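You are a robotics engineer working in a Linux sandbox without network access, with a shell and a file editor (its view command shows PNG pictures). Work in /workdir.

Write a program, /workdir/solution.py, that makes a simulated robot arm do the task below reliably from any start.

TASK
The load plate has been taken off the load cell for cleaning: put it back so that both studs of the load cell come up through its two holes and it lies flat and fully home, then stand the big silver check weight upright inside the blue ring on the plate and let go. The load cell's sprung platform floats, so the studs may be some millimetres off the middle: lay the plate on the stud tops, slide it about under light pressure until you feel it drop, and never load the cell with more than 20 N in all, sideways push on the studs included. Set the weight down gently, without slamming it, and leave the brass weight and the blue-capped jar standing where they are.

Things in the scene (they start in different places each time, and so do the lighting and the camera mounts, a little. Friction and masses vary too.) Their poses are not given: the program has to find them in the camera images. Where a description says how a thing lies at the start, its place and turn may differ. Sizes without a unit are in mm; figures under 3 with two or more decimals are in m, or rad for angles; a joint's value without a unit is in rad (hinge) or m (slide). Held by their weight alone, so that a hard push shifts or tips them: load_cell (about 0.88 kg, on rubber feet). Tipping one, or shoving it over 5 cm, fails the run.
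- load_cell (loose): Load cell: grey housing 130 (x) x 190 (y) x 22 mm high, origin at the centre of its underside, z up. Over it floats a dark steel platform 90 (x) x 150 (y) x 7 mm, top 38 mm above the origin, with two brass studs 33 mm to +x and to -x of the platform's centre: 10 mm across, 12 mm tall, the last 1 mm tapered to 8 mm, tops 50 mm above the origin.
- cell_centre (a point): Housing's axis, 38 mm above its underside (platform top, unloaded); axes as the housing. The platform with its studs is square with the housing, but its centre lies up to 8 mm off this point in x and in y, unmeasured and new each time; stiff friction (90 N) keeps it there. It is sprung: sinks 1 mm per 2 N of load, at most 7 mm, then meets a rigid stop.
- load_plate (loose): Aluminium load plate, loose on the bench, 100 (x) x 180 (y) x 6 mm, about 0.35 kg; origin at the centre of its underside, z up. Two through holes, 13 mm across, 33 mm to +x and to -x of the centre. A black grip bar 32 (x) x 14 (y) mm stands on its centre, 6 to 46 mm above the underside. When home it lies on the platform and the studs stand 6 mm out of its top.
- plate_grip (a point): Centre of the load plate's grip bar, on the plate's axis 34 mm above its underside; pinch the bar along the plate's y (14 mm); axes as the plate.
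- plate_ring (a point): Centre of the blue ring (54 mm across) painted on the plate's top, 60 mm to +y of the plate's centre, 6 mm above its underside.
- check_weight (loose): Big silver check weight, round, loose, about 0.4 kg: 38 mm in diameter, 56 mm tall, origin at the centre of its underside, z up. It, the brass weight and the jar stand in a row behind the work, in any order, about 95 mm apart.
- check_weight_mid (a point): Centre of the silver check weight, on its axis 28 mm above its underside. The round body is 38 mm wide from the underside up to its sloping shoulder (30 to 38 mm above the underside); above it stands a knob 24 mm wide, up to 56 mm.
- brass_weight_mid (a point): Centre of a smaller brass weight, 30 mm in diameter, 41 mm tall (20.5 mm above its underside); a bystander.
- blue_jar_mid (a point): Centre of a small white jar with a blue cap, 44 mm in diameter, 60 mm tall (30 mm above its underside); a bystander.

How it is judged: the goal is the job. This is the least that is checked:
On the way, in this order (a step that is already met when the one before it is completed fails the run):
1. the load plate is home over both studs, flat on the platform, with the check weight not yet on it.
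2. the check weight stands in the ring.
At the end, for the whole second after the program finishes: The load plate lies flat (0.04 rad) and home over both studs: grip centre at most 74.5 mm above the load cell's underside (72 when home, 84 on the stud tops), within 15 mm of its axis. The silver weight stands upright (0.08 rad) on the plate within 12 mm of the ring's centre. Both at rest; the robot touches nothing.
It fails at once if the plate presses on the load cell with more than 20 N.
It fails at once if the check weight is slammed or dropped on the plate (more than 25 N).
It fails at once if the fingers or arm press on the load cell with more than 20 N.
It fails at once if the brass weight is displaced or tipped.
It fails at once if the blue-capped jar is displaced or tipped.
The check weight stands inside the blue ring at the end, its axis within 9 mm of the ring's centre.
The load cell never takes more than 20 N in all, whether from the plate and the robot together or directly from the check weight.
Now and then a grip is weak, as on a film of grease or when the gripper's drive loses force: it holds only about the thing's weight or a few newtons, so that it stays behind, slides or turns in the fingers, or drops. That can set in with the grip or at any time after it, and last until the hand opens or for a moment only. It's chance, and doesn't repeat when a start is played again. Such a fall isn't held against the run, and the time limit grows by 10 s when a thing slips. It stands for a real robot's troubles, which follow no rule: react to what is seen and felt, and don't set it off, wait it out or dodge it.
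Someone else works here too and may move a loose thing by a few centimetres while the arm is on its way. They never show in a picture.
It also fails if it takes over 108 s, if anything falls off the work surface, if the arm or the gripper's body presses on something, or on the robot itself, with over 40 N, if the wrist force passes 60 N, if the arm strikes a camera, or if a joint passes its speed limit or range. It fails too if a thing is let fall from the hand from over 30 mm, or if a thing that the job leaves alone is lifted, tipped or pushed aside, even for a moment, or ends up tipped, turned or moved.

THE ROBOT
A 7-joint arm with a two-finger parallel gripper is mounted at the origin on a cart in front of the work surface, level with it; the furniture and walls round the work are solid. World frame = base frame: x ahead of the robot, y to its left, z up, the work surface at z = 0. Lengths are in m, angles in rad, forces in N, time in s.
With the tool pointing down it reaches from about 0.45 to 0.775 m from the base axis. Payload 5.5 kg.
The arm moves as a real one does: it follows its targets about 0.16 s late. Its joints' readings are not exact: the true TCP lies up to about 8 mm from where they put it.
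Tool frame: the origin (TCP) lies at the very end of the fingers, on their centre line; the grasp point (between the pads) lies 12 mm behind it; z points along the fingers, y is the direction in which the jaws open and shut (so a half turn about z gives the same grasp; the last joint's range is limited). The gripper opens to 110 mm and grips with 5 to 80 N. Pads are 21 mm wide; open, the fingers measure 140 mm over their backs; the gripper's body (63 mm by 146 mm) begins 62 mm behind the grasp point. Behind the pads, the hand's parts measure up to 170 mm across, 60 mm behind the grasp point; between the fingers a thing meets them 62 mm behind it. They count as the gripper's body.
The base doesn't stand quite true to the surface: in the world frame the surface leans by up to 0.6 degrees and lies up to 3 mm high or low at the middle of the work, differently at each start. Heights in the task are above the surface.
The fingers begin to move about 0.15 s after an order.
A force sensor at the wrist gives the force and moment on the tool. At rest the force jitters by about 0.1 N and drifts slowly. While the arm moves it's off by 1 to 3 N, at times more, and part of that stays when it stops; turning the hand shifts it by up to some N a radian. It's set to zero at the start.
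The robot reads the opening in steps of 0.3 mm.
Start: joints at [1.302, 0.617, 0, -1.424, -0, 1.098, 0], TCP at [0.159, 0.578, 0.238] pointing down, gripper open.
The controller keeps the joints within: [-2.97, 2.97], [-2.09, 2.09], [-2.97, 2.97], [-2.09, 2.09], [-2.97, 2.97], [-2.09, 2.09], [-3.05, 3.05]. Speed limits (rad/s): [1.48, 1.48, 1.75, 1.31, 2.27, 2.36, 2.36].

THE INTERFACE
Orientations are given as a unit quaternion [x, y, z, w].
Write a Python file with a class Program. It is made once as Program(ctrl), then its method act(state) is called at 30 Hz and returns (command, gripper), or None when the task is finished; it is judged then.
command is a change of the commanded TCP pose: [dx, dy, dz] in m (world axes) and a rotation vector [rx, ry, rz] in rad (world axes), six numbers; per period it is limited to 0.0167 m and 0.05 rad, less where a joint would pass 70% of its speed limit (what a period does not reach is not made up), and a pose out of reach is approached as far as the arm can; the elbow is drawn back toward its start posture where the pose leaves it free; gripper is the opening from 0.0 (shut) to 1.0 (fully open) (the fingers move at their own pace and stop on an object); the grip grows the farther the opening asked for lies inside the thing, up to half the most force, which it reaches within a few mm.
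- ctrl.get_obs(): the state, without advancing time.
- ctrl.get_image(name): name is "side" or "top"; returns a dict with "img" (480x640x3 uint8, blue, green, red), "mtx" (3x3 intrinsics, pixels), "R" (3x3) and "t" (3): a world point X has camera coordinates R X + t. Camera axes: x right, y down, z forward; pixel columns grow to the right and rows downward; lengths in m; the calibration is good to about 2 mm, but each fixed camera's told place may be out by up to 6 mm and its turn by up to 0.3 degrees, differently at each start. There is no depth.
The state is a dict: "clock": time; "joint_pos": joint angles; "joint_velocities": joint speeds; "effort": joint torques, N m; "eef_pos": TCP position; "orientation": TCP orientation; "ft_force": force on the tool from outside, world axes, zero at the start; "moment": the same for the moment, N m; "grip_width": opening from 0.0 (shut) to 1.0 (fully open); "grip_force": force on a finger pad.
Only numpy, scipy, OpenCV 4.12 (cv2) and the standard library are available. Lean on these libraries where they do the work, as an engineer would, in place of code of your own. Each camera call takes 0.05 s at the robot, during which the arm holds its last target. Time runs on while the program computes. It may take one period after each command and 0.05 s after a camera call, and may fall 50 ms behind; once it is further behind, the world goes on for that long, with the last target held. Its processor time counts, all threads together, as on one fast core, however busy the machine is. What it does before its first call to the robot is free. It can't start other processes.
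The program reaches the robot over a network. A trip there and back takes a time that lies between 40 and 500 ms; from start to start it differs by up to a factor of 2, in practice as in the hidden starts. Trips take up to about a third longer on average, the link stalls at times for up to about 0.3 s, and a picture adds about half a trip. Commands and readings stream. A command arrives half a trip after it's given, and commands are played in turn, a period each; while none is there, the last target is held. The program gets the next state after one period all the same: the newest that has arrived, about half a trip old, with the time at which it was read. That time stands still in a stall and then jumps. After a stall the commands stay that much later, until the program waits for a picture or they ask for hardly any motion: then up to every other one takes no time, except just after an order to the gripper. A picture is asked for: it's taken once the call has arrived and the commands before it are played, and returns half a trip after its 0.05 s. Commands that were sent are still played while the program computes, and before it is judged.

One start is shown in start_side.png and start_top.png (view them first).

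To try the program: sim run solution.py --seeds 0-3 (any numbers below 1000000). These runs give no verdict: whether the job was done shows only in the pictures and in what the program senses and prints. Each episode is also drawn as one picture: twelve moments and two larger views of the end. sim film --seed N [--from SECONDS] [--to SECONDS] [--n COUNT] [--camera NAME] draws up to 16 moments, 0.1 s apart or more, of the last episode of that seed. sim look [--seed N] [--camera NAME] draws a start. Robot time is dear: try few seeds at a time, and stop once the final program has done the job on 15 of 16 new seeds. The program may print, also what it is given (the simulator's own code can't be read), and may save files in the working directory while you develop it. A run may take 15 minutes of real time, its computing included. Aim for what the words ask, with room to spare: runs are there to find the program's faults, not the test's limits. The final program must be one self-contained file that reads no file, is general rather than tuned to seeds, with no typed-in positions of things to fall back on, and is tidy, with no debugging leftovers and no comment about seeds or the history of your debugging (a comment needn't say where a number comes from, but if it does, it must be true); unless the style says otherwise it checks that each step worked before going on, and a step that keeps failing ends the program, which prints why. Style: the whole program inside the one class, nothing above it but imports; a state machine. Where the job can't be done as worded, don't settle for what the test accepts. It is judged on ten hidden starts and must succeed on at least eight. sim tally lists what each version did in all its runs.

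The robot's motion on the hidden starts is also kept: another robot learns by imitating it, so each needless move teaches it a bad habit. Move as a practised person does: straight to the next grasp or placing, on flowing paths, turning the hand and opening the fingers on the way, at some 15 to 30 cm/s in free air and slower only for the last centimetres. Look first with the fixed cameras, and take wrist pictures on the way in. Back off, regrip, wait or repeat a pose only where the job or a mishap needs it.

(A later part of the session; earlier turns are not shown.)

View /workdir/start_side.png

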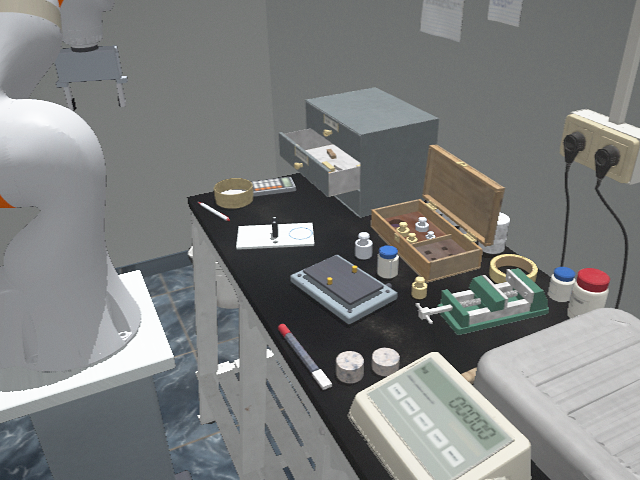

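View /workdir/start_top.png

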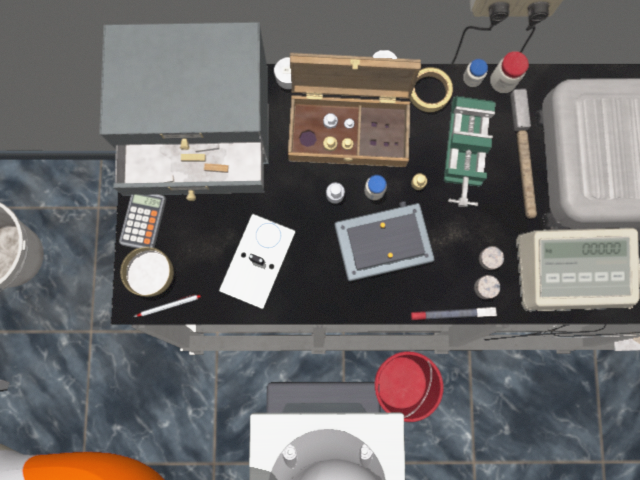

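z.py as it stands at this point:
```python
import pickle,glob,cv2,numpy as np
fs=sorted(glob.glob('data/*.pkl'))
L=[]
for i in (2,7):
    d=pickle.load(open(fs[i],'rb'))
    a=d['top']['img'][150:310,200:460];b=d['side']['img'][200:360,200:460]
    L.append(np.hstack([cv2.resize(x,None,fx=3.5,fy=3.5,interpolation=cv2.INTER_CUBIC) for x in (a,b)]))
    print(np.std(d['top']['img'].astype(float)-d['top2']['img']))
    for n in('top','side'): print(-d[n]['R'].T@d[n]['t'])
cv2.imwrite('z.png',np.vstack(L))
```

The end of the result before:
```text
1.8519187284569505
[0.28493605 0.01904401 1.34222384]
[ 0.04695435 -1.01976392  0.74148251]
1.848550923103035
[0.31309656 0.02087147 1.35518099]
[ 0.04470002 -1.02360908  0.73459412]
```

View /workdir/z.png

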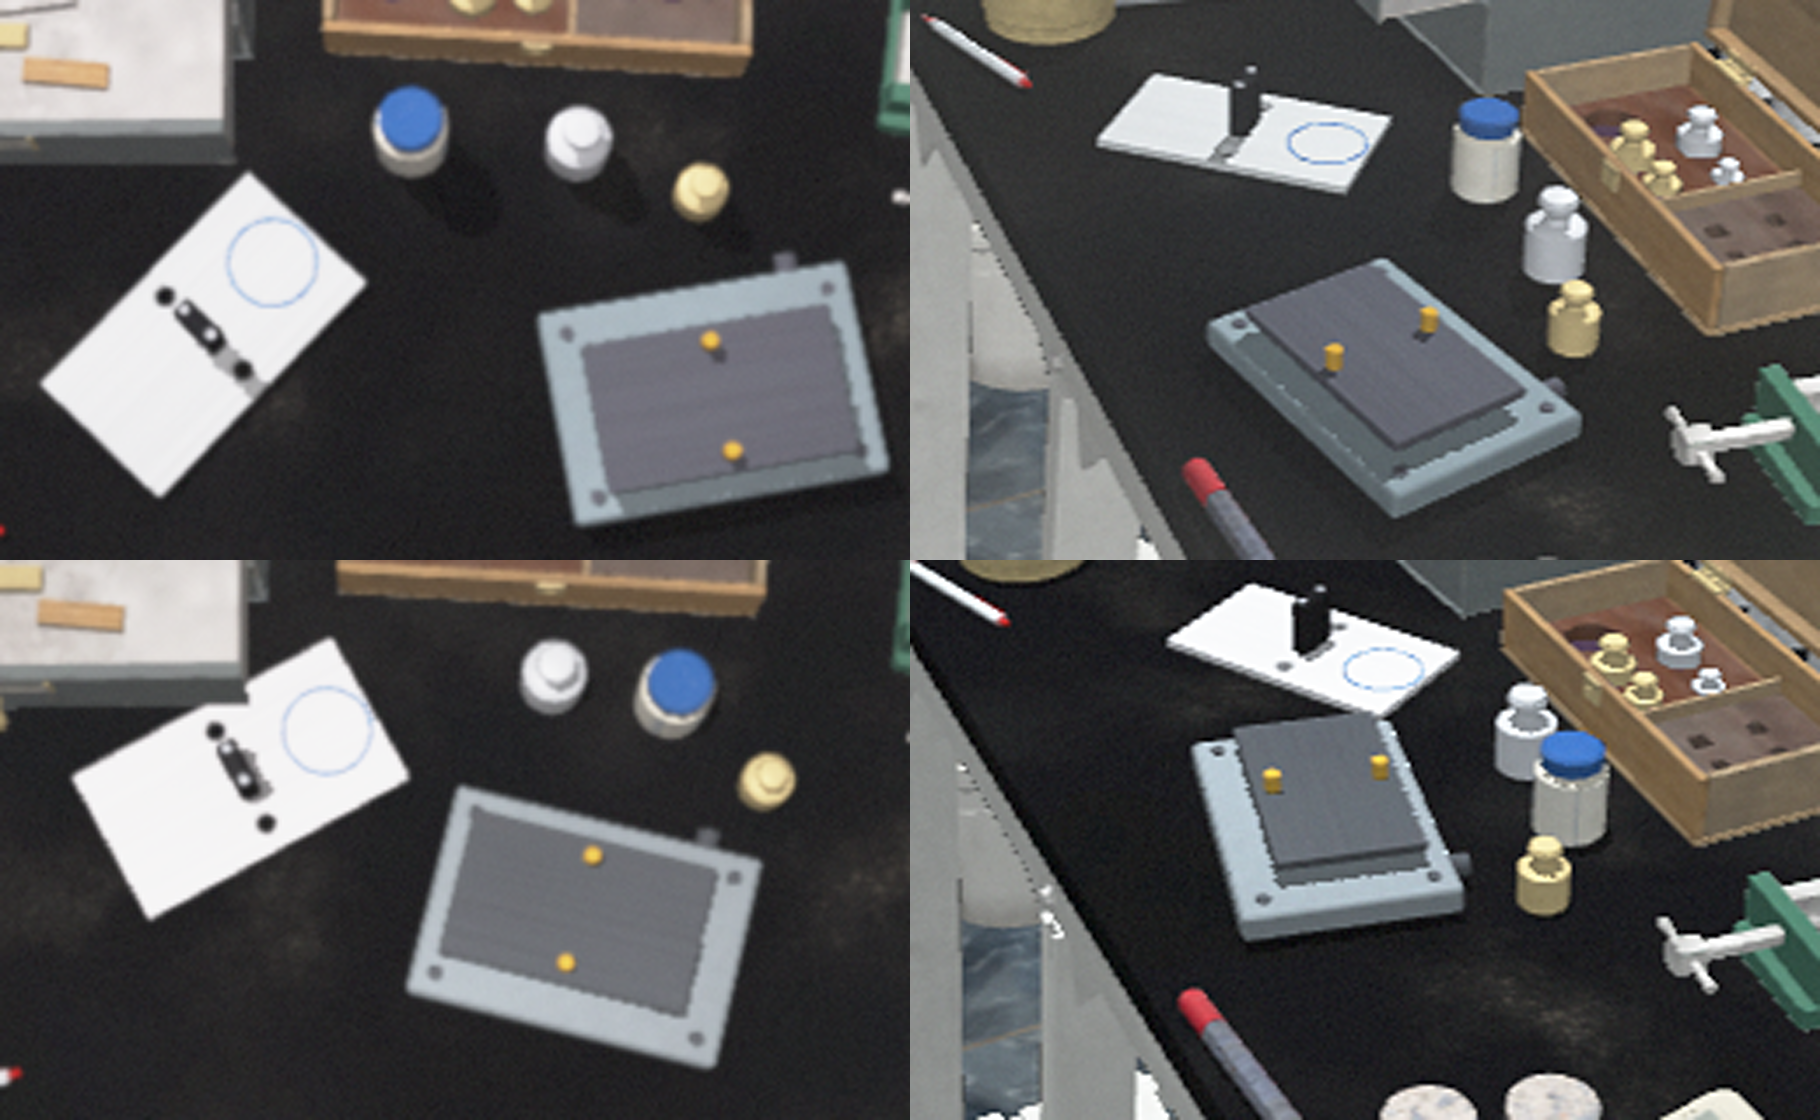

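```bash
cd /workdir; cat > z.py <<'E'
import pickle,glob,cv2,numpy as np
fs=sorted(glob.glob('data/*.pkl'))
d=pickle.load(open(fs[7],'rb'))
a=d['top']['img'][100:260,100:340];b=d['side']['img'][100:260,230:470]
r=[np.hstack([cv2.resize((255*(x/255.)**.6).astype(np.uint8),None,fx=4,fy=4,interpolation=cv2.INTER_CUBIC) for x in (a,b)])]
cv2.imwrite('z.png',np.vstack(r))
def rect(c,z):
    X,Y=np.meshgrid(np.arange(.95,.35,-.002),np.arange(.5,-.45,-.002),indexing='ij')
    P=np.stack([X,Y,0*X+z],-1)@c['R'].T+c['t'];P=P@c['mtx'].T
    return cv2.remap(c['img'],(P[...,0]/P[...,2]).astype('f4'),(P[...,1]/P[...,2]).astype('f4'),1)
A=np.array([rect(pickle.load(open(f,'rb'))['top'],0.05) for f in fs])
cv2.imwrite('z2.png',cv2.resize(np.hstack([A.mean(0),A.max(0)]),None,fx=2,fy=2))
E
python3 z.py
```

View /workdir/z.png

View /workdir/z2.png

```text
[ WARN:0@0.365] global loadsave.cpp:1063 imwrite_ Unsupported depth image for selected encoder is fallbacked to CV_8U.
```

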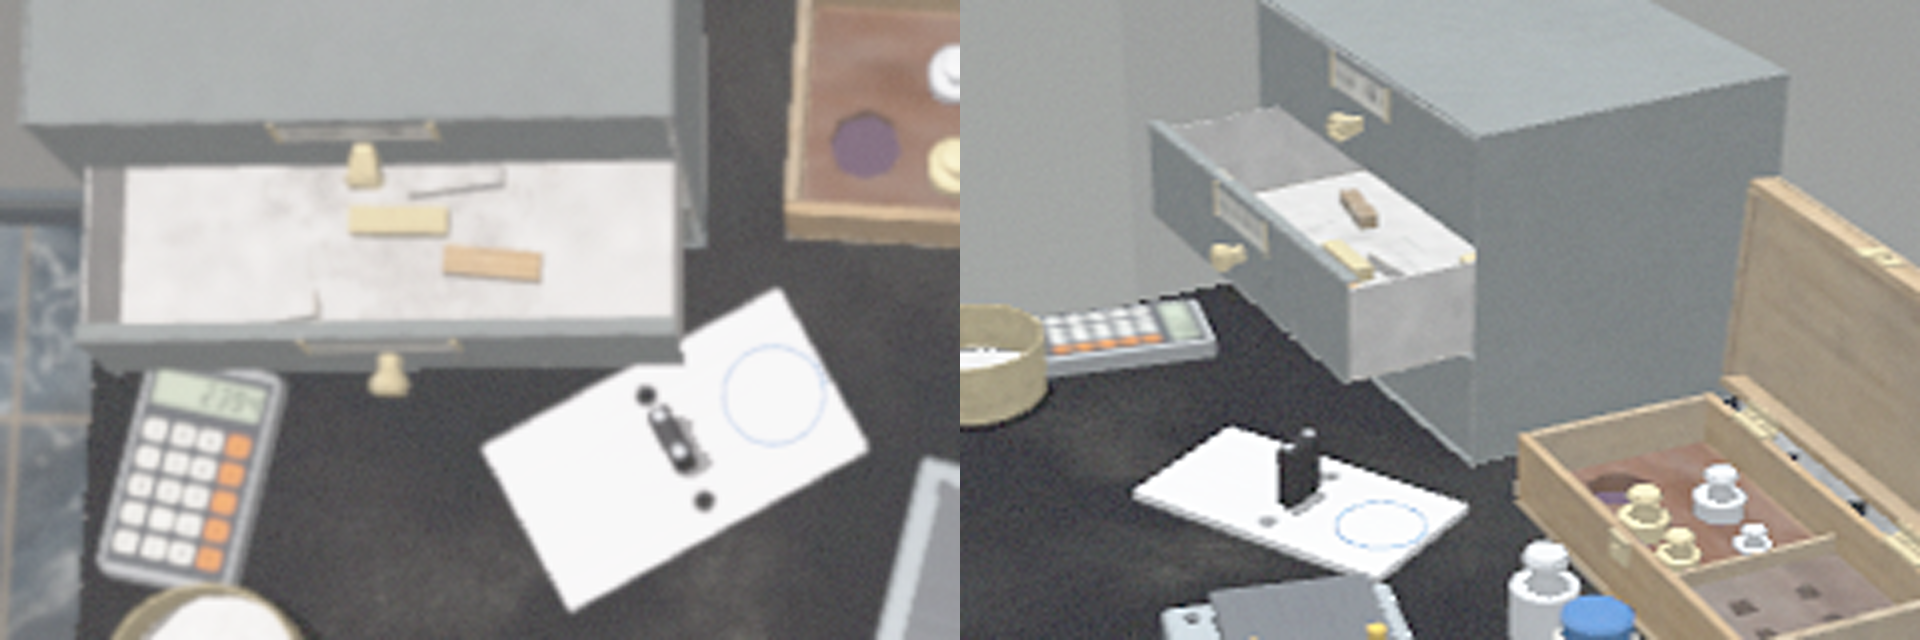

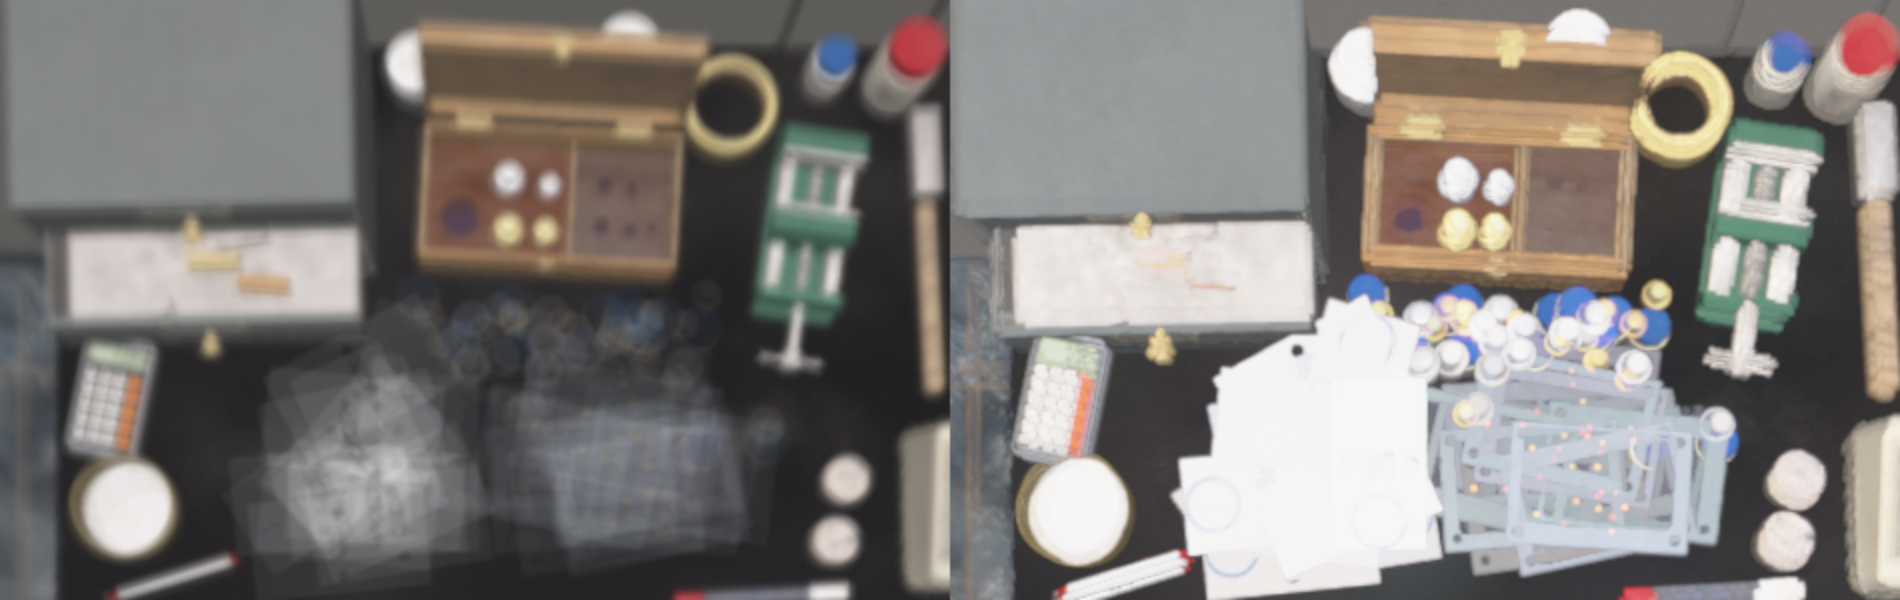

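```bash
cd /workdir; cat > z.py <<'E'
import pickle,glob,cv2,numpy as np
fs=sorted(glob.glob('data/*.pkl'))
d=pickle.load(open(fs[7],'rb'))
P=[d[n]['mtx']@np.c_[d[n]['R'],d[n]['t']] for n in('top','side')]
def tri(a,b):
    a=np.array([100+a[0]/4-.4,100+a[1]/4-.4]);b=np.array([230+(b[0]-960)/4-.4,100+b[1]/4-.4])
    X=cv2.triangulatePoints(P[0],P[1],a,b);return (X[:3]/X[3]).ravel().round(3)
print('drawer bot',tri((685,365),(1348,380)),'top',tri((680,324),(1350,288)),'far top',tri((82,330),(1150,122)),'knob',tri((390,385),(1218,258)))
print('cab',tri((668,118),(1478,137)),tri((705,245),(1475,462)))
print('box',tri((786,207),(1520,437)))
print('bar',tri((672,437),(1298,440)), 'corner',tri((572,611),(1135,493)),tri((483,449),(1228,427)),tri((868,448),(1385,578)),tri((779,288),(1468,506)))
E
python3 z.py
```

```text
drawer bot [0.606 0.131 0.086] top [0.61  0.13  0.146] far top [0.603 0.419 0.153] knob [0.587 0.276 0.112]
cab [0.69  0.129 0.224] [0.691 0.128 0.01 ]
box [0.699 0.083 0.047]
bar [0.576 0.141 0.048] corner [0.49  0.196 0.006] [0.576 0.246 0.007] [0.58  0.038 0.004] [0.666 0.088 0.005]
```

```bash
cd /workdir; cat > z.py <<'E'
import pickle,glob,cv2,numpy as np
fs=sorted(glob.glob('data/*.pkl'))
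L=[]
for i in (3,6):
    d=pickle.load(open(fs[i],'rb'))
    im=d['side']['img']
    L.append(cv2.resize(im[245:355,280:400],None,fx=8,fy=8,interpolation=0))
cv2.imwrite('z.png',np.hstack(L))
d=pickle.load(open(fs[0],'rb'))
cv2.imwrite('z2.png',np.hstack([cv2.resize(d['side']['img'][0:110,30:150],None,fx=7,fy=7,interpolation=0),cv2.resize(d['side']['img'][180:290,235:375],None,fx=7,fy=7,interpolation=0)]))
E
python3 z.py
```

View /workdir/z.png

View /workdir/z2.png

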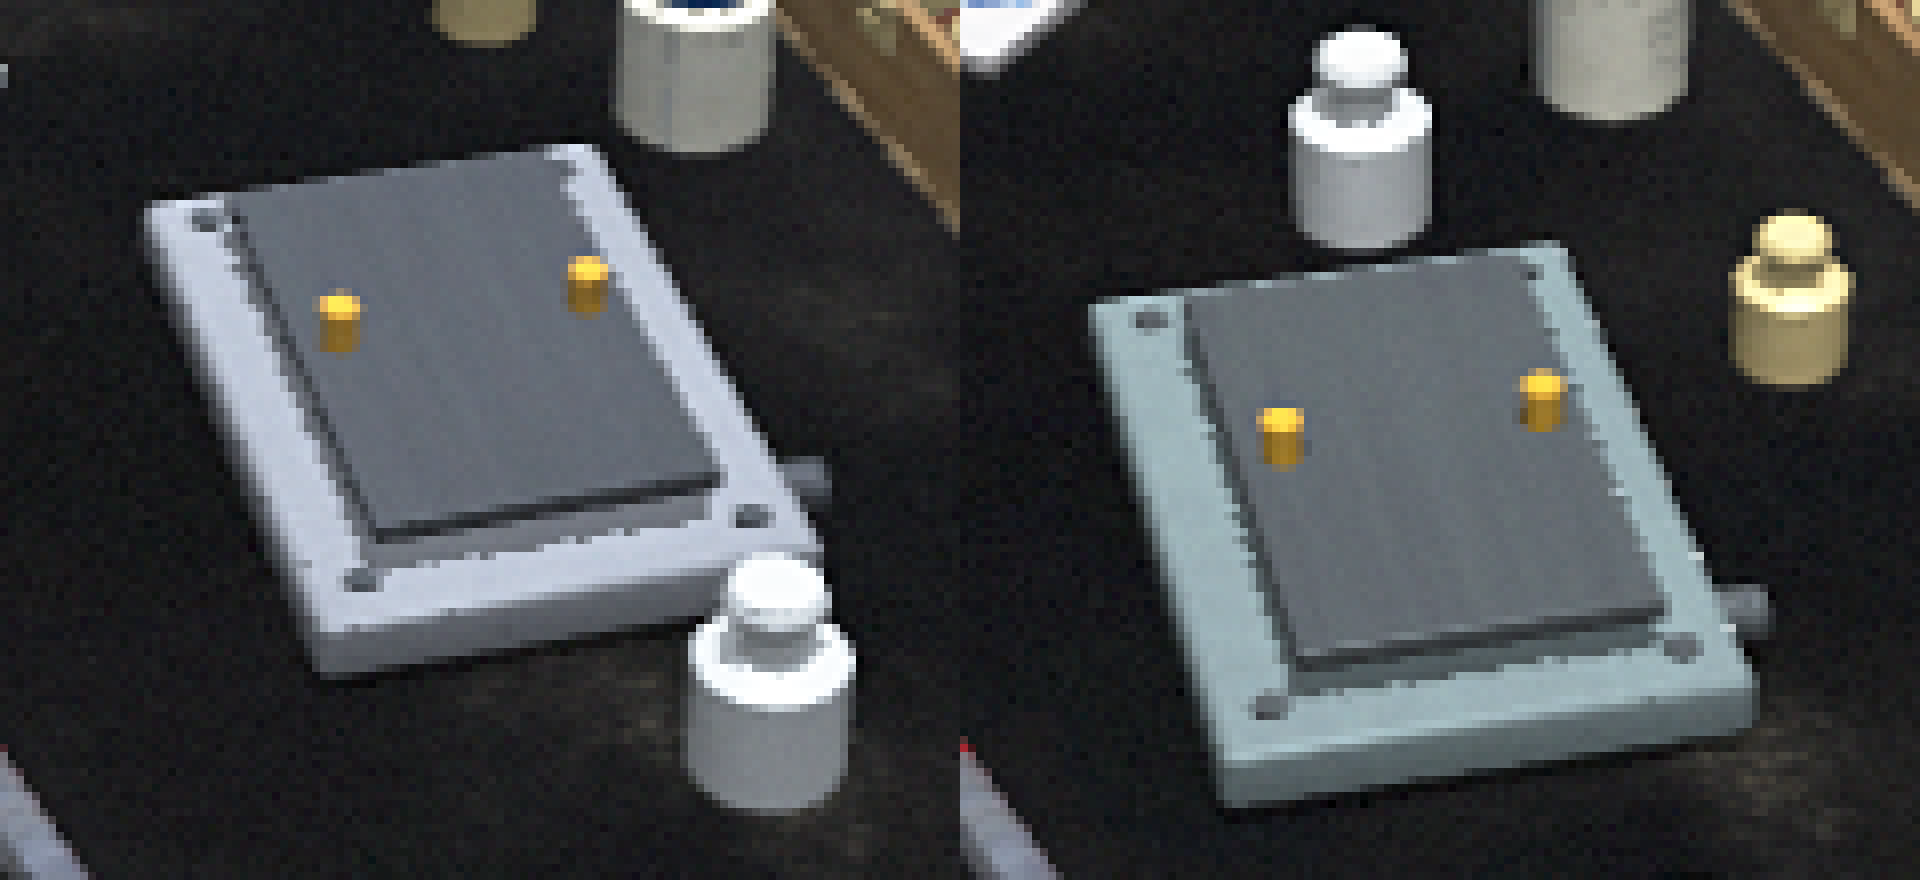

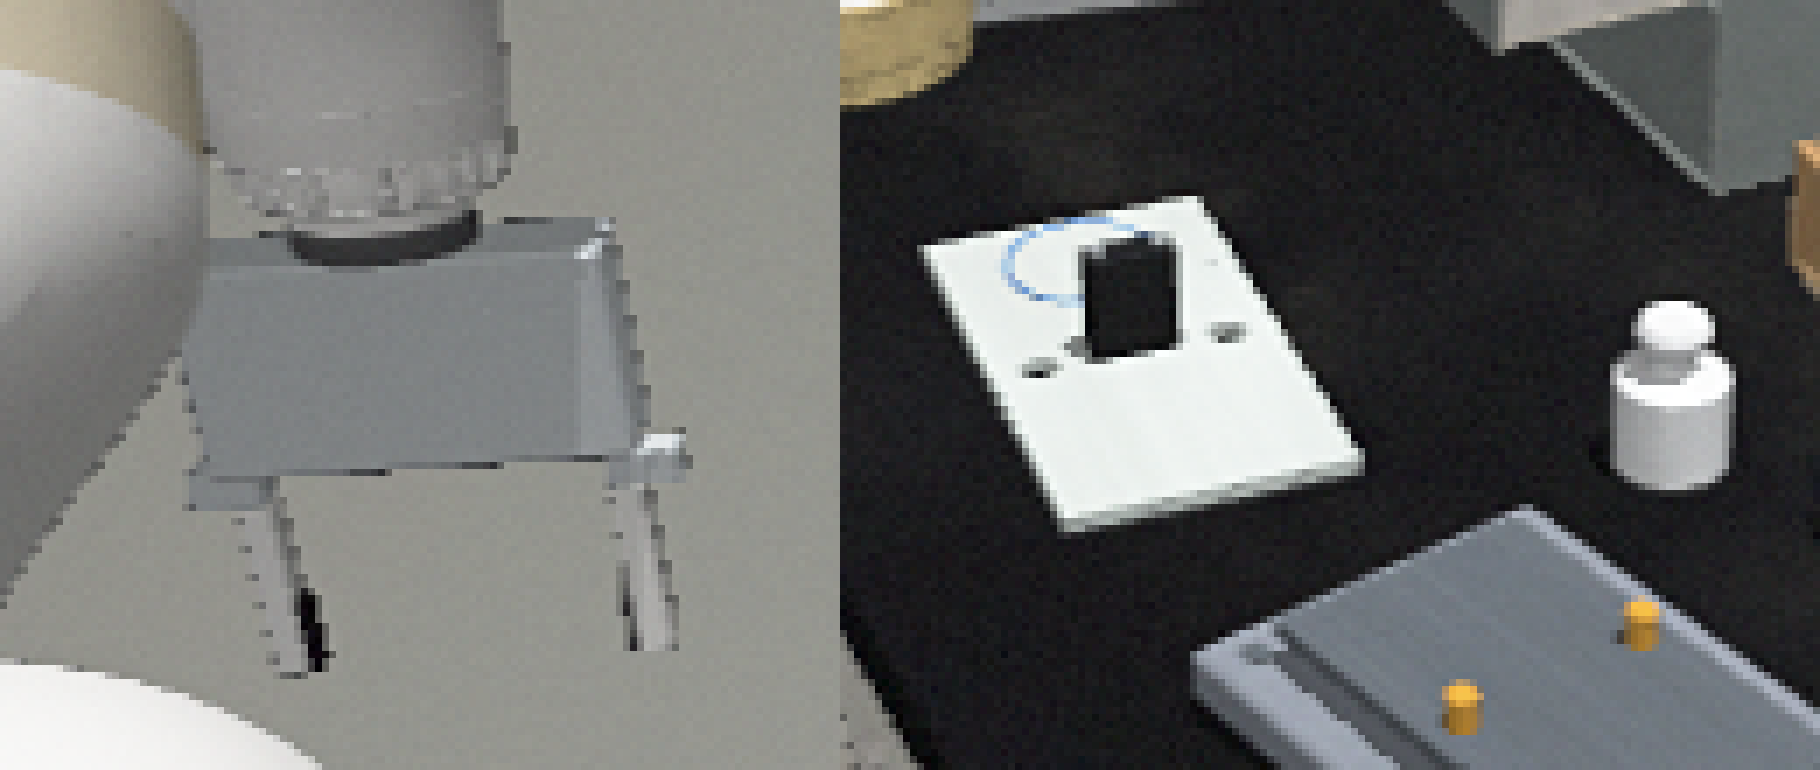

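```bash
cd /workdir; cat > vis.py <<'E'
import itertools
from types import SimpleNamespace

import cv2
import numpy as np
from scipy.optimize import least_squares
from scipy.spatial.transform import Rotation


class Program:
    def __init__(self, ctrl):
        self.ctrl = ctrl
        self.shift = {"top": np.zeros(3), "side": np.zeros(3)}
        self.models = {
            "plate": [(self.box(.100, .180, 0, .006), 1), (self.box(.100, .180, .006, .006), 1),
                      (self.box(.032, .014, .006, .046), -1)],
            "cell": [(np.vstack([self.box(.130, .190, .004, .019), self.box(.125, .185, .001, .022)]), 1),
                     (self.box(.106, .166, .031, .038), 0)],
            "weight": [(self.lathe((.019, .001), (.019, .030), (.012, .036)), 1),
                       (self.lathe((.012, .047), (.012, .053), (.009, .056)), 1)],
        }

    # ------------------------------------------------------------------ geometry

    @staticmethod
    def box(x, y, z0, z1):
        return np.array(list(itertools.product((-x / 2, x / 2), (-y / 2, y / 2), (z0, z1))))

    @staticmethod
    def lathe(*profile):
        turn = np.linspace(0, 2 * np.pi, 24, endpoint=False)
        return np.array([(r * np.cos(a), r * np.sin(a), z) for r, z in profile for a in turn])

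    @staticmethod
    def attitude(pose):
        return Rotation.from_euler("xyz", pose[3:])

    def place(self, pose, points):
        return self.attitude(pose).apply(points) + pose[:3]

    @staticmethod
    def wrap(angle, period=2 * np.pi):
        return (angle + period / 2) % period - period / 2

    @staticmethod
    def project(view, points):
        q = (points - view.shift) @ view.P[:, :3].T + view.P[:, 3]
        return q[..., :2] / q[..., 2:]

    @staticmethod
    def unproject(view, pixels, z):
        rays = np.c_[pixels, np.ones(len(pixels))] @ np.linalg.inv(view.P[:, :3]).T
        eye = view.eye + view.shift
        return eye + rays * ((z - eye[2]) / rays[:, 2:])

    @staticmethod
    def sample(image, pixels):
        return cv2.remap(image, pixels.astype(np.float32), None, cv2.INTER_LINEAR)

    def paint(self, mask, view, points, value):
        hull = cv2.convexHull(np.round(self.project(view, points)).astype(np.int32))
        cv2.fillConvexPoly(mask, hull, value)

    # ------------------------------------------------------------------ vision

    def look(self, name):
        shot = self.ctrl.get_image(name)
        blue, green, red = cv2.split(shot["img"])
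        grey = cv2.min(cv2.min(blue, green), red).astype(np.float32)
        soft = cv2.GaussianBlur(grey, (0, 0), 1.0)
        gx, gy = (cv2.Sobel(soft, cv2.CV_32F, *axis, scale=1 / 8) for axis in ((1, 0), (0, 1)))
        size = cv2.magnitude(gx, gy) + 4
        return SimpleNamespace(
            img=shot["img"], grey=grey, P=shot["mtx"] @ np.c_[shot["R"], shot["t"]],
            eye=-shot["R"].T @ shot["t"], shift=self.shift[name],
            edges=cv2.merge([gx / size, gy / size]), clear=np.ones_like(grey))

    def outline(self, kind, pose, view):
        """Visible outline of a model: its points, and image normals that point to the darker side."""
        points, normals = np.empty((0, 3)), np.empty((0, 2))
        for vertices, sign in self.models[kind]:
            pixels = self.project(view, self.place(pose, vertices))
            loop = cv2.convexHull(pixels.astype(np.float32), returnPoints=False).ravel()
            loop = np.append(loop, loop[0])
            sides = np.diff(pixels[loop], axis=0)
            lengths = np.linalg.norm(sides, axis=1) + 1e-9
            outward = sides[:, ::-1] * (1, -1) / lengths[:, None]
            if len(points):
                earlier = self.project(view, self.place(pose, points))
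                beyond = earlier @ outward.T - np.sum(pixels[loop[:-1]] * outward, axis=1)
                visible = beyond.max(axis=1) > 1
                points, normals = points[visible], normals[visible]
            if sign:
                arc = np.r_[0, np.cumsum(lengths)]
                stops = np.arange(1, arc[-1], 1.5 if kind == "weight" else 3.0)
                new = np.column_stack([np.interp(stops, arc, c) for c in vertices[loop].T])
                points = np.vstack([points, new])
                normals = np.vstack([normals, sign * outward[np.searchsorted(arc, stops) - 1]])
        return points, normals

    def match(self, kind, pose, view, offsets=np.zeros((1, 3))):
        """How well the picture's edges bear out the outline (at most 1), for each offset of the pose."""
        points, normals = self.outline(kind, pose, view)
        pixels = self.project(view, offsets.astype(np.float32)[:, None] + self.place(pose, points))
        clear = self.sample(view.clear, pixels)
        agree = -np.einsum("mnk,nk->mn", self.sample(view.edges, pixels), normals)
        return (agree * np.abs(agree) * clear).sum(axis=1) / np.maximum(clear.sum(axis=1), len(points) / 2)

    def search(self, kind, guess, view, reach, turns=(0.,), step=.003):
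        """Best pose on a level grid round the guess."""
        span = np.arange(-round(reach / step), round(reach / step) + 1) * step
        offsets = np.stack(np.meshgrid(span, span, [0.]), axis=-1).reshape(-1, 3)
        scores = np.array([self.match(kind, guess + (0, 0, 0, 0, 0, a), view, offsets) for a in turns])
        turn, offset = np.unravel_index(scores.argmax(), scores.shape)
        return guess + np.r_[offsets[offset], 0, 0, turns[turn]]

    def refine(self, kind, pose, views, free=(0, 1, 5)):
        """Fit the free pose components to sub-pixel edges; returns the pose and its worst match."""
        pose, free = pose.copy(), [i for i in free if kind != "weight" or i != 5]
        for window in (2.5, 1.5, 1.25):
            found = []
            for view in views:
                points, normals = self.outline(kind, pose, view)
                pixels = self.project(view, self.place(pose, points))
                steps = np.arange(-window - .5, window + .6, .25)
                profile = self.sample(view.grey, pixels[:, None] + steps[:, None] * normals[:, None])
                fall = profile[:, :-4] - profile[:, 4:]
                peak = fall.max(axis=1, keepdims=True)
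                crest = np.maximum(fall - .6 * peak, 1e-6)
                along = crest @ steps[2:-2] / crest.sum(axis=1)
                good = ((peak[:, 0] > 10) & (peak[:, 0] > np.maximum(fall[:, 0], fall[:, -1]))
                        & (self.sample(view.clear, pixels[None])[0] > .9))
                edge = pixels + along[:, None] * normals
                found.append((view, points[good], normals[good], edge[good]))
            if sum(len(f[1]) for f in found) < 10:
                return pose, 0.

            def misfit(values):
                pose[free] = values
                return np.concatenate([np.sum((self.project(v, self.place(pose, p)) - e) * n, axis=1)
                                       for v, p, n, e in found])

            pose[free] = least_squares(misfit, pose[free], loss="soft_l1", f_scale=.3, x_scale="jac",
                                       ftol=1e-3, max_nfev=6).x
        return pose, min(self.match(kind, pose, view)[0] for view in views)

    def brass_spots(self, view):
        """Pixel centres of small blobs that have the studs' colour."""
        hsv = cv2.cvtColor(view.img, cv2.COLOR_BGR2HSV)
        mask = cv2.inRange(hsv, (13, 135, 80), (28, 255, 255))
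        _, _, stats, centres = cv2.connectedComponentsWithStats(mask)
        centres = centres[(stats[:, cv2.CC_STAT_AREA] >= 5) & (stats[:, 2:4].max(axis=1) <= 11)]
        spots = []
        for u, v in np.round(centres).astype(int):
            patch = cv2.getRectSubPix(view.img, (11, 13), (float(u), float(v))).astype(np.float32)
            share = np.clip((patch[..., 2] - patch[..., 0]) / (patch[..., 2] + 1) - .15, 0, .55)
            m = cv2.moments(share * (patch[..., 2] > 60))
            spots.append((u - 5 + m["m10"] / m["m00"], v - 6 + m["m01"] / m["m00"]))
        return np.reshape(spots, (-1, 2))

    @staticmethod
    def in_reach(point):
        return .35 < np.hypot(point[0], point[1]) < .80 and point[0] > .3

    def find_cell(self, view):
        """Housing pose and the point midway between the studs."""
        spots = [p for p in self.unproject(view, self.brass_spots(view), .045) if self.in_reach(p)]
        best = None, None, .4
        for a, b in itertools.combinations(spots, 2):
            if abs(np.linalg.norm(a - b) - .066) < .005:
                middle = (a + b) / 2
                guess = np.r_[middle[:2], 0, 0, 0, self.wrap(np.arctan2(*(a - b)[1::-1]), np.pi)]
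                pose, score = self.refine("cell", self.search("cell", guess, view, .012), [view])
                if score > best[2]:
                    best = pose, middle, score
        return best

    def find_plate(self, view):
        guesses = []
        for level in (205, 175, 140):
            mask = (view.grey > level).astype(np.uint8)
            for contour in cv2.findContours(mask, cv2.RETR_LIST, cv2.CHAIN_APPROX_SIMPLE)[0]:
                if not 2000 < cv2.contourArea(contour) < 6000:
                    continue
                flat = self.unproject(view, contour[:, 0], .006)[:, :2].astype(np.float32)
                centre, size, angle = cv2.minAreaRect(flat * 1000)
                guess = np.r_[np.divide(centre, 1000), 0, 0, 0, np.radians(angle + 90 * (size[0] > size[1]))]
                if (80 < min(size) < 115 and 120 < max(size) < 200 and self.in_reach(guess)
                        and all(np.linalg.norm(guess[:2] - g[:2]) > .01 for g in guesses)):
                    guesses.append(guess)
        fits = [self.refine("plate", self.search("plate", g, view, .024), [view]) for g in guesses]
        return max(fits, key=lambda fit: fit[1], default=(None, 0.))

    def ring_ahead(self, pose, view):
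        """The plate's pose, given a half turn if the blue ring shows on its other end."""
        circle = self.lathe((.0265, .006))
        blueness = []
        for end in (.060, -.060):
            colour = self.sample(view.img, self.project(view, self.place(pose, circle + (0, end, 0)))[None])[0]
            blueness.append(np.median(colour[:, 0].astype(float) - colour[:, 2]))
        self.dbg = blueness
        if blueness[0] >= blueness[1]:
            return pose
        return np.r_[pose[:3], -pose[3:5], self.wrap(pose[5] + np.pi)]

    def find_weight(self, top, side):
        hsv = cv2.cvtColor(top.img, cv2.COLOR_BGR2HSV)
        depth = cv2.distanceTransform(cv2.inRange(hsv, (0, 0, 120), (180, 45, 255)), cv2.DIST_L2, 5)
        cores = (depth >= cv2.dilate(depth, np.ones((15, 15)))) & (depth > 5.5) & (depth < 13)
        centres = cv2.connectedComponentsWithStats(cv2.dilate(cores.astype(np.uint8), None))[3][1:]
        out = []
        for point in self.unproject(top, centres, .028):
            if self.in_reach(point):
                pose = self.search("weight", np.r_[point[:2], 0, 0, 0, 0], top, .006, step=.002)
                s = self.match("weight", pose, top)[0]
                if s > .25:
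                    p2 = self.search("weight", pose, side, .024)
                    out.append((s, self.match("weight", p2, side)[0], pose, p2))
        return sorted(out, key=lambda o: -o[0] - o[1])
E
cat > tv.py <<'E'
import pickle,glob,cv2,numpy as np,time
from vis import Program
np.set_printoptions(precision=1,suppress=True,linewidth=200)
class C:
    def __init__(s,d): s.d=d
    def get_image(s,n): return s.d[n]
def mm(p): return np.r_[p[:2]*1000,np.degrees(p[5])]
ims=[]
for f in sorted(glob.glob('data/*.pkl')):
    P=Program(C(pickle.load(open(f,'rb'))))
    t=time.process_time()
    top,side=P.look('top'),P.look('side');t1=time.process_time()
    c,m,s=P.find_cell(top);c2,m2,s2=P.find_cell(side)
    p,sp=P.find_plate(top);p=P.ring_ahead(p,top)
    p2,sp2=P.refine('plate',P.search('plate',p,side,.024),[side])
    W=P.find_weight(top,side)
    w,sw=P.refine('weight',W[0][2],[top]);w2,sw2=P.refine('weight',W[0][3],[side])
    print(f[5:9],'t %.2f %.2f'%(t1-t,time.process_time()-t),'cell',mm(c),mm(c2-c),'studs',(m2-m)[:2]*1e3,'plate',mm(p),mm(p2-p),'w',mm(w2-w)[:2],'sc %.2f %.2f %.2f %.2f %.2f %.2f'%(s,s2,sp,sp2,sw,sw2),np.array(P.dbg),['%.2f %.2f'%o[:2] for o in W[1:3]])
    for v,ps in((top,(c,p,w)),(side,(c2,p2,w2))):
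        im=cv2.resize(v.img,None,fx=4,fy=4,interpolation=cv2.INTER_CUBIC)
        for k,q in zip(('cell','plate','weight'),ps):
            pts,n=P.outline(k,q,v)
            for u in P.project(v,P.place(q,pts)): cv2.circle(im,tuple(np.round(u*4+1.5).astype(int)),1,(0,0,255),-1)
        ims.append(im[640:1400,800:1760])
cv2.imwrite('z.png',np.vstack([np.hstack(ims[4:6]),np.hstack(ims[14:16])]))
E
python3 tv.py
```

View /workdir/z.png

```text
c0_1 t 0.03 0.36 cell [ 489.6 -137.3   12.9] [ 7.1 -9.6 -0.3] studs [  4.9 -15.1] plate [460.2 129.1  -4.6] [  5.5 -14.7  -0.1] w [  1.8 -15.6] sc 0.78 0.71 0.83 0.82 0.74 0.78 [-2.  31.5] ['0.50 0.42', '0.52 0.29']
c10_ t 0.03 0.37 cell [ 483.6 -125.1  -10. ] [ 1.3 12.5 -0.6] studs [-0.3  8.1] plate [443.6 157.6  -7.1] [-0.3 12.4 -0.2] w [-2.1 10.1] sc 0.76 0.68 0.82 0.78 0.72 0.76 [ 2.  29.5] ['0.49 0.37', '0.51 0.28']
c11_ t 0.02 0.32 cell [ 472.3 -154.6   10.6] [11.3  8.6  0.4] studs [9.6 4. ] plate [ 506.9  152.  -132.7] [9.1 6.4 0.8] w [9.1 7.6] sc 0.77 0.66 0.82 0.71 0.68 0.64 [ 1.  30.5] ['0.49 0.37', '0.52 0.28']
c12_ t 0.02 0.45 cell [ 521.6 -123.2   -9.3] [-1.9  5.5 -1. ] studs [-5.5  0.9] plate [411.  166.6   5.8] [-7.5 -2.5  0.7] w [-4.9  4.6] sc 0.80 0.63 0.83 0.82 0.72 0.67 [25. -4.] ['0.50 0.37', '0.52 0.27']
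c13_ t 0.01 0.40 cell [ 483.2 -186.    -6.9] [-5.4  3.2 -0.3] studs [-6.3 -1.2] plate [492.8  74.7  90.4] [-5.9  0.3 -0.8] w [-9.   0.2] sc 0.78 0.76 0.81 0.76 0.71 0.75 [17.  1.] ['0.51 0.37', '0.51 0.26']
c14_ t 0.02 0.36 cell [ 489.9 -146.5   10.6] [-0.8 -4.8  0. ] studs [ -3.  -10.6] plate [ 524.4  153.5 -167.7] [ -2.2 -12.9   0.1] w [-3.9 -7.7] sc 0.79 0.71 0.82 0.77 0.67 0.77 [ 4.  35.5] ['0.50 0.39', '0.51 0.31']
c15_ t 0.01 0.38 cell [ 493.5 -167.   -13. ] [-3.2 -5.4 -0.8] studs [ -5.1 -11.3] plate [ 469.8  187.6 -146.6] [-1.5 -8.9 -0.3] w [-7.2 -9.1] sc 0.71 0.64 0.80 0.76 0.72 0.78 [-5.  26.5] ['0.51 0.38', '0.54 0.28']
c1_2 t 0.01 0.42 cell [488.  -68.2 -14.1] [-5.2  4.9 -0.2] studs [-7.3 -0.1] plate [ 580.6  141.2 -151.3] [-6.8  4.4  0.2] w [-10.2   2.1] sc 0.80 0.78 0.79 0.73 0.71 0.57 [-1.  18.5] ['0.49 0.37', '0.50 0.27']
c2_2 t 0.01 0.34 cell [493.8 -32.8 -11.7] [-0.2  9.8 -0.2] studs [-2.1  6.3] plate [456.8 186.1   5.2] [-0.7 10.6  0.1] w [-3.1  9. ] sc 0.81 0.68 0.82 0.77 0.70 0.71 [21.  0.] ['0.49 0.41', '0.51 0.27']
c3_1 t 0.01 0.35 cell [514.3 -86.    2.5] [ 0.1  1.  -0.4] studs [-2.3 -5.9] plate [515.9 136.1 113.5] [-0.6 -6.8  0.1] w [-3.3 -4.2] sc 0.79 0.68 0.83 0.76 0.73 0.75 [35.5  4. ] ['0.49 0.33', '0.51 0.27']
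c4_2 t 0.02 0.41 cell [ 534.4 -113.2  -12.1] [4.4 3.3 0.3] studs [ 4.1 -1.8] plate [447.2 127.3   3.2] [3.5 0.3 0.2] w [ 1.1 -0.3] sc 0.80 0.63 0.83 0.82 0.70 0.73 [37.5 -2. ] ['0.52 0.37', '0.52 0.28']
c5_2 t 0.01 0.35 cell [ 558.6 -116.    -6.4] [5.5 5.4 0.2] studs [0.  1.6] plate [ 431.3  105.3 -170.9] [ 0.1 10.   0.2] w [-2.4  7.9] sc 0.72 0.63 0.83 0.78 0.71 0.74 [-1. 37.] ['0.51 0.36', '0.53 0.27']
c6_2 t 0.01 0.42 cell [470.4 -83.2   3.9] [-4.6  7.5 -0.4] studs [-6.1  2.9] plate [533.  152.6 173.5] [-4.7  7.4 -0.2] w [-7.1  5.4] sc 0.81 0.66 0.83 0.80 0.70 0.71 [31. -2.] ['0.53 0.32', '0.53 0.28']
c7_8 t 0.01 0.33 cell [ 467.7 -151.5   -3.3] [ 6.5 15.1 -0.8] studs [ 5.  10.7] plate [ 563.5  103.6 -106.5] [ 6.8 11.8 -0.6] w [ 2.9 11.2] sc 0.80 0.73 0.80 0.74 0.70 0.74 [-2. 18.] ['0.50 0.39', '0.52 0.28']
c8_1 t 0.01 0.37 cell [ 454.  -107.8    8.3] [ 3.  -1.9 -0.2] studs [ 0.8 -7.1] plate [ 491.7  137.4 -140.6] [ 0.8 -8.9  0. ] w [-3.  -7.2] sc 0.79 0.63 0.81 0.76 0.73 0.72 [ 1. 33.] ['0.50 0.36', '0.40 0.28']
c9_2 t 0.02 0.34 cell [ 457.9 -151.    12. ] [-11.1   5.2   0.1] studs [-12.8  -0.1] plate [ 454.1  109.1 -156.1] [-14.2   0.3   0.1] w [-16.2   1.3] sc 0.82 0.61 0.82 0.77 0.70 0.72 [-1. 18.] ['0.51 0.34', '0.54 0.26']
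```

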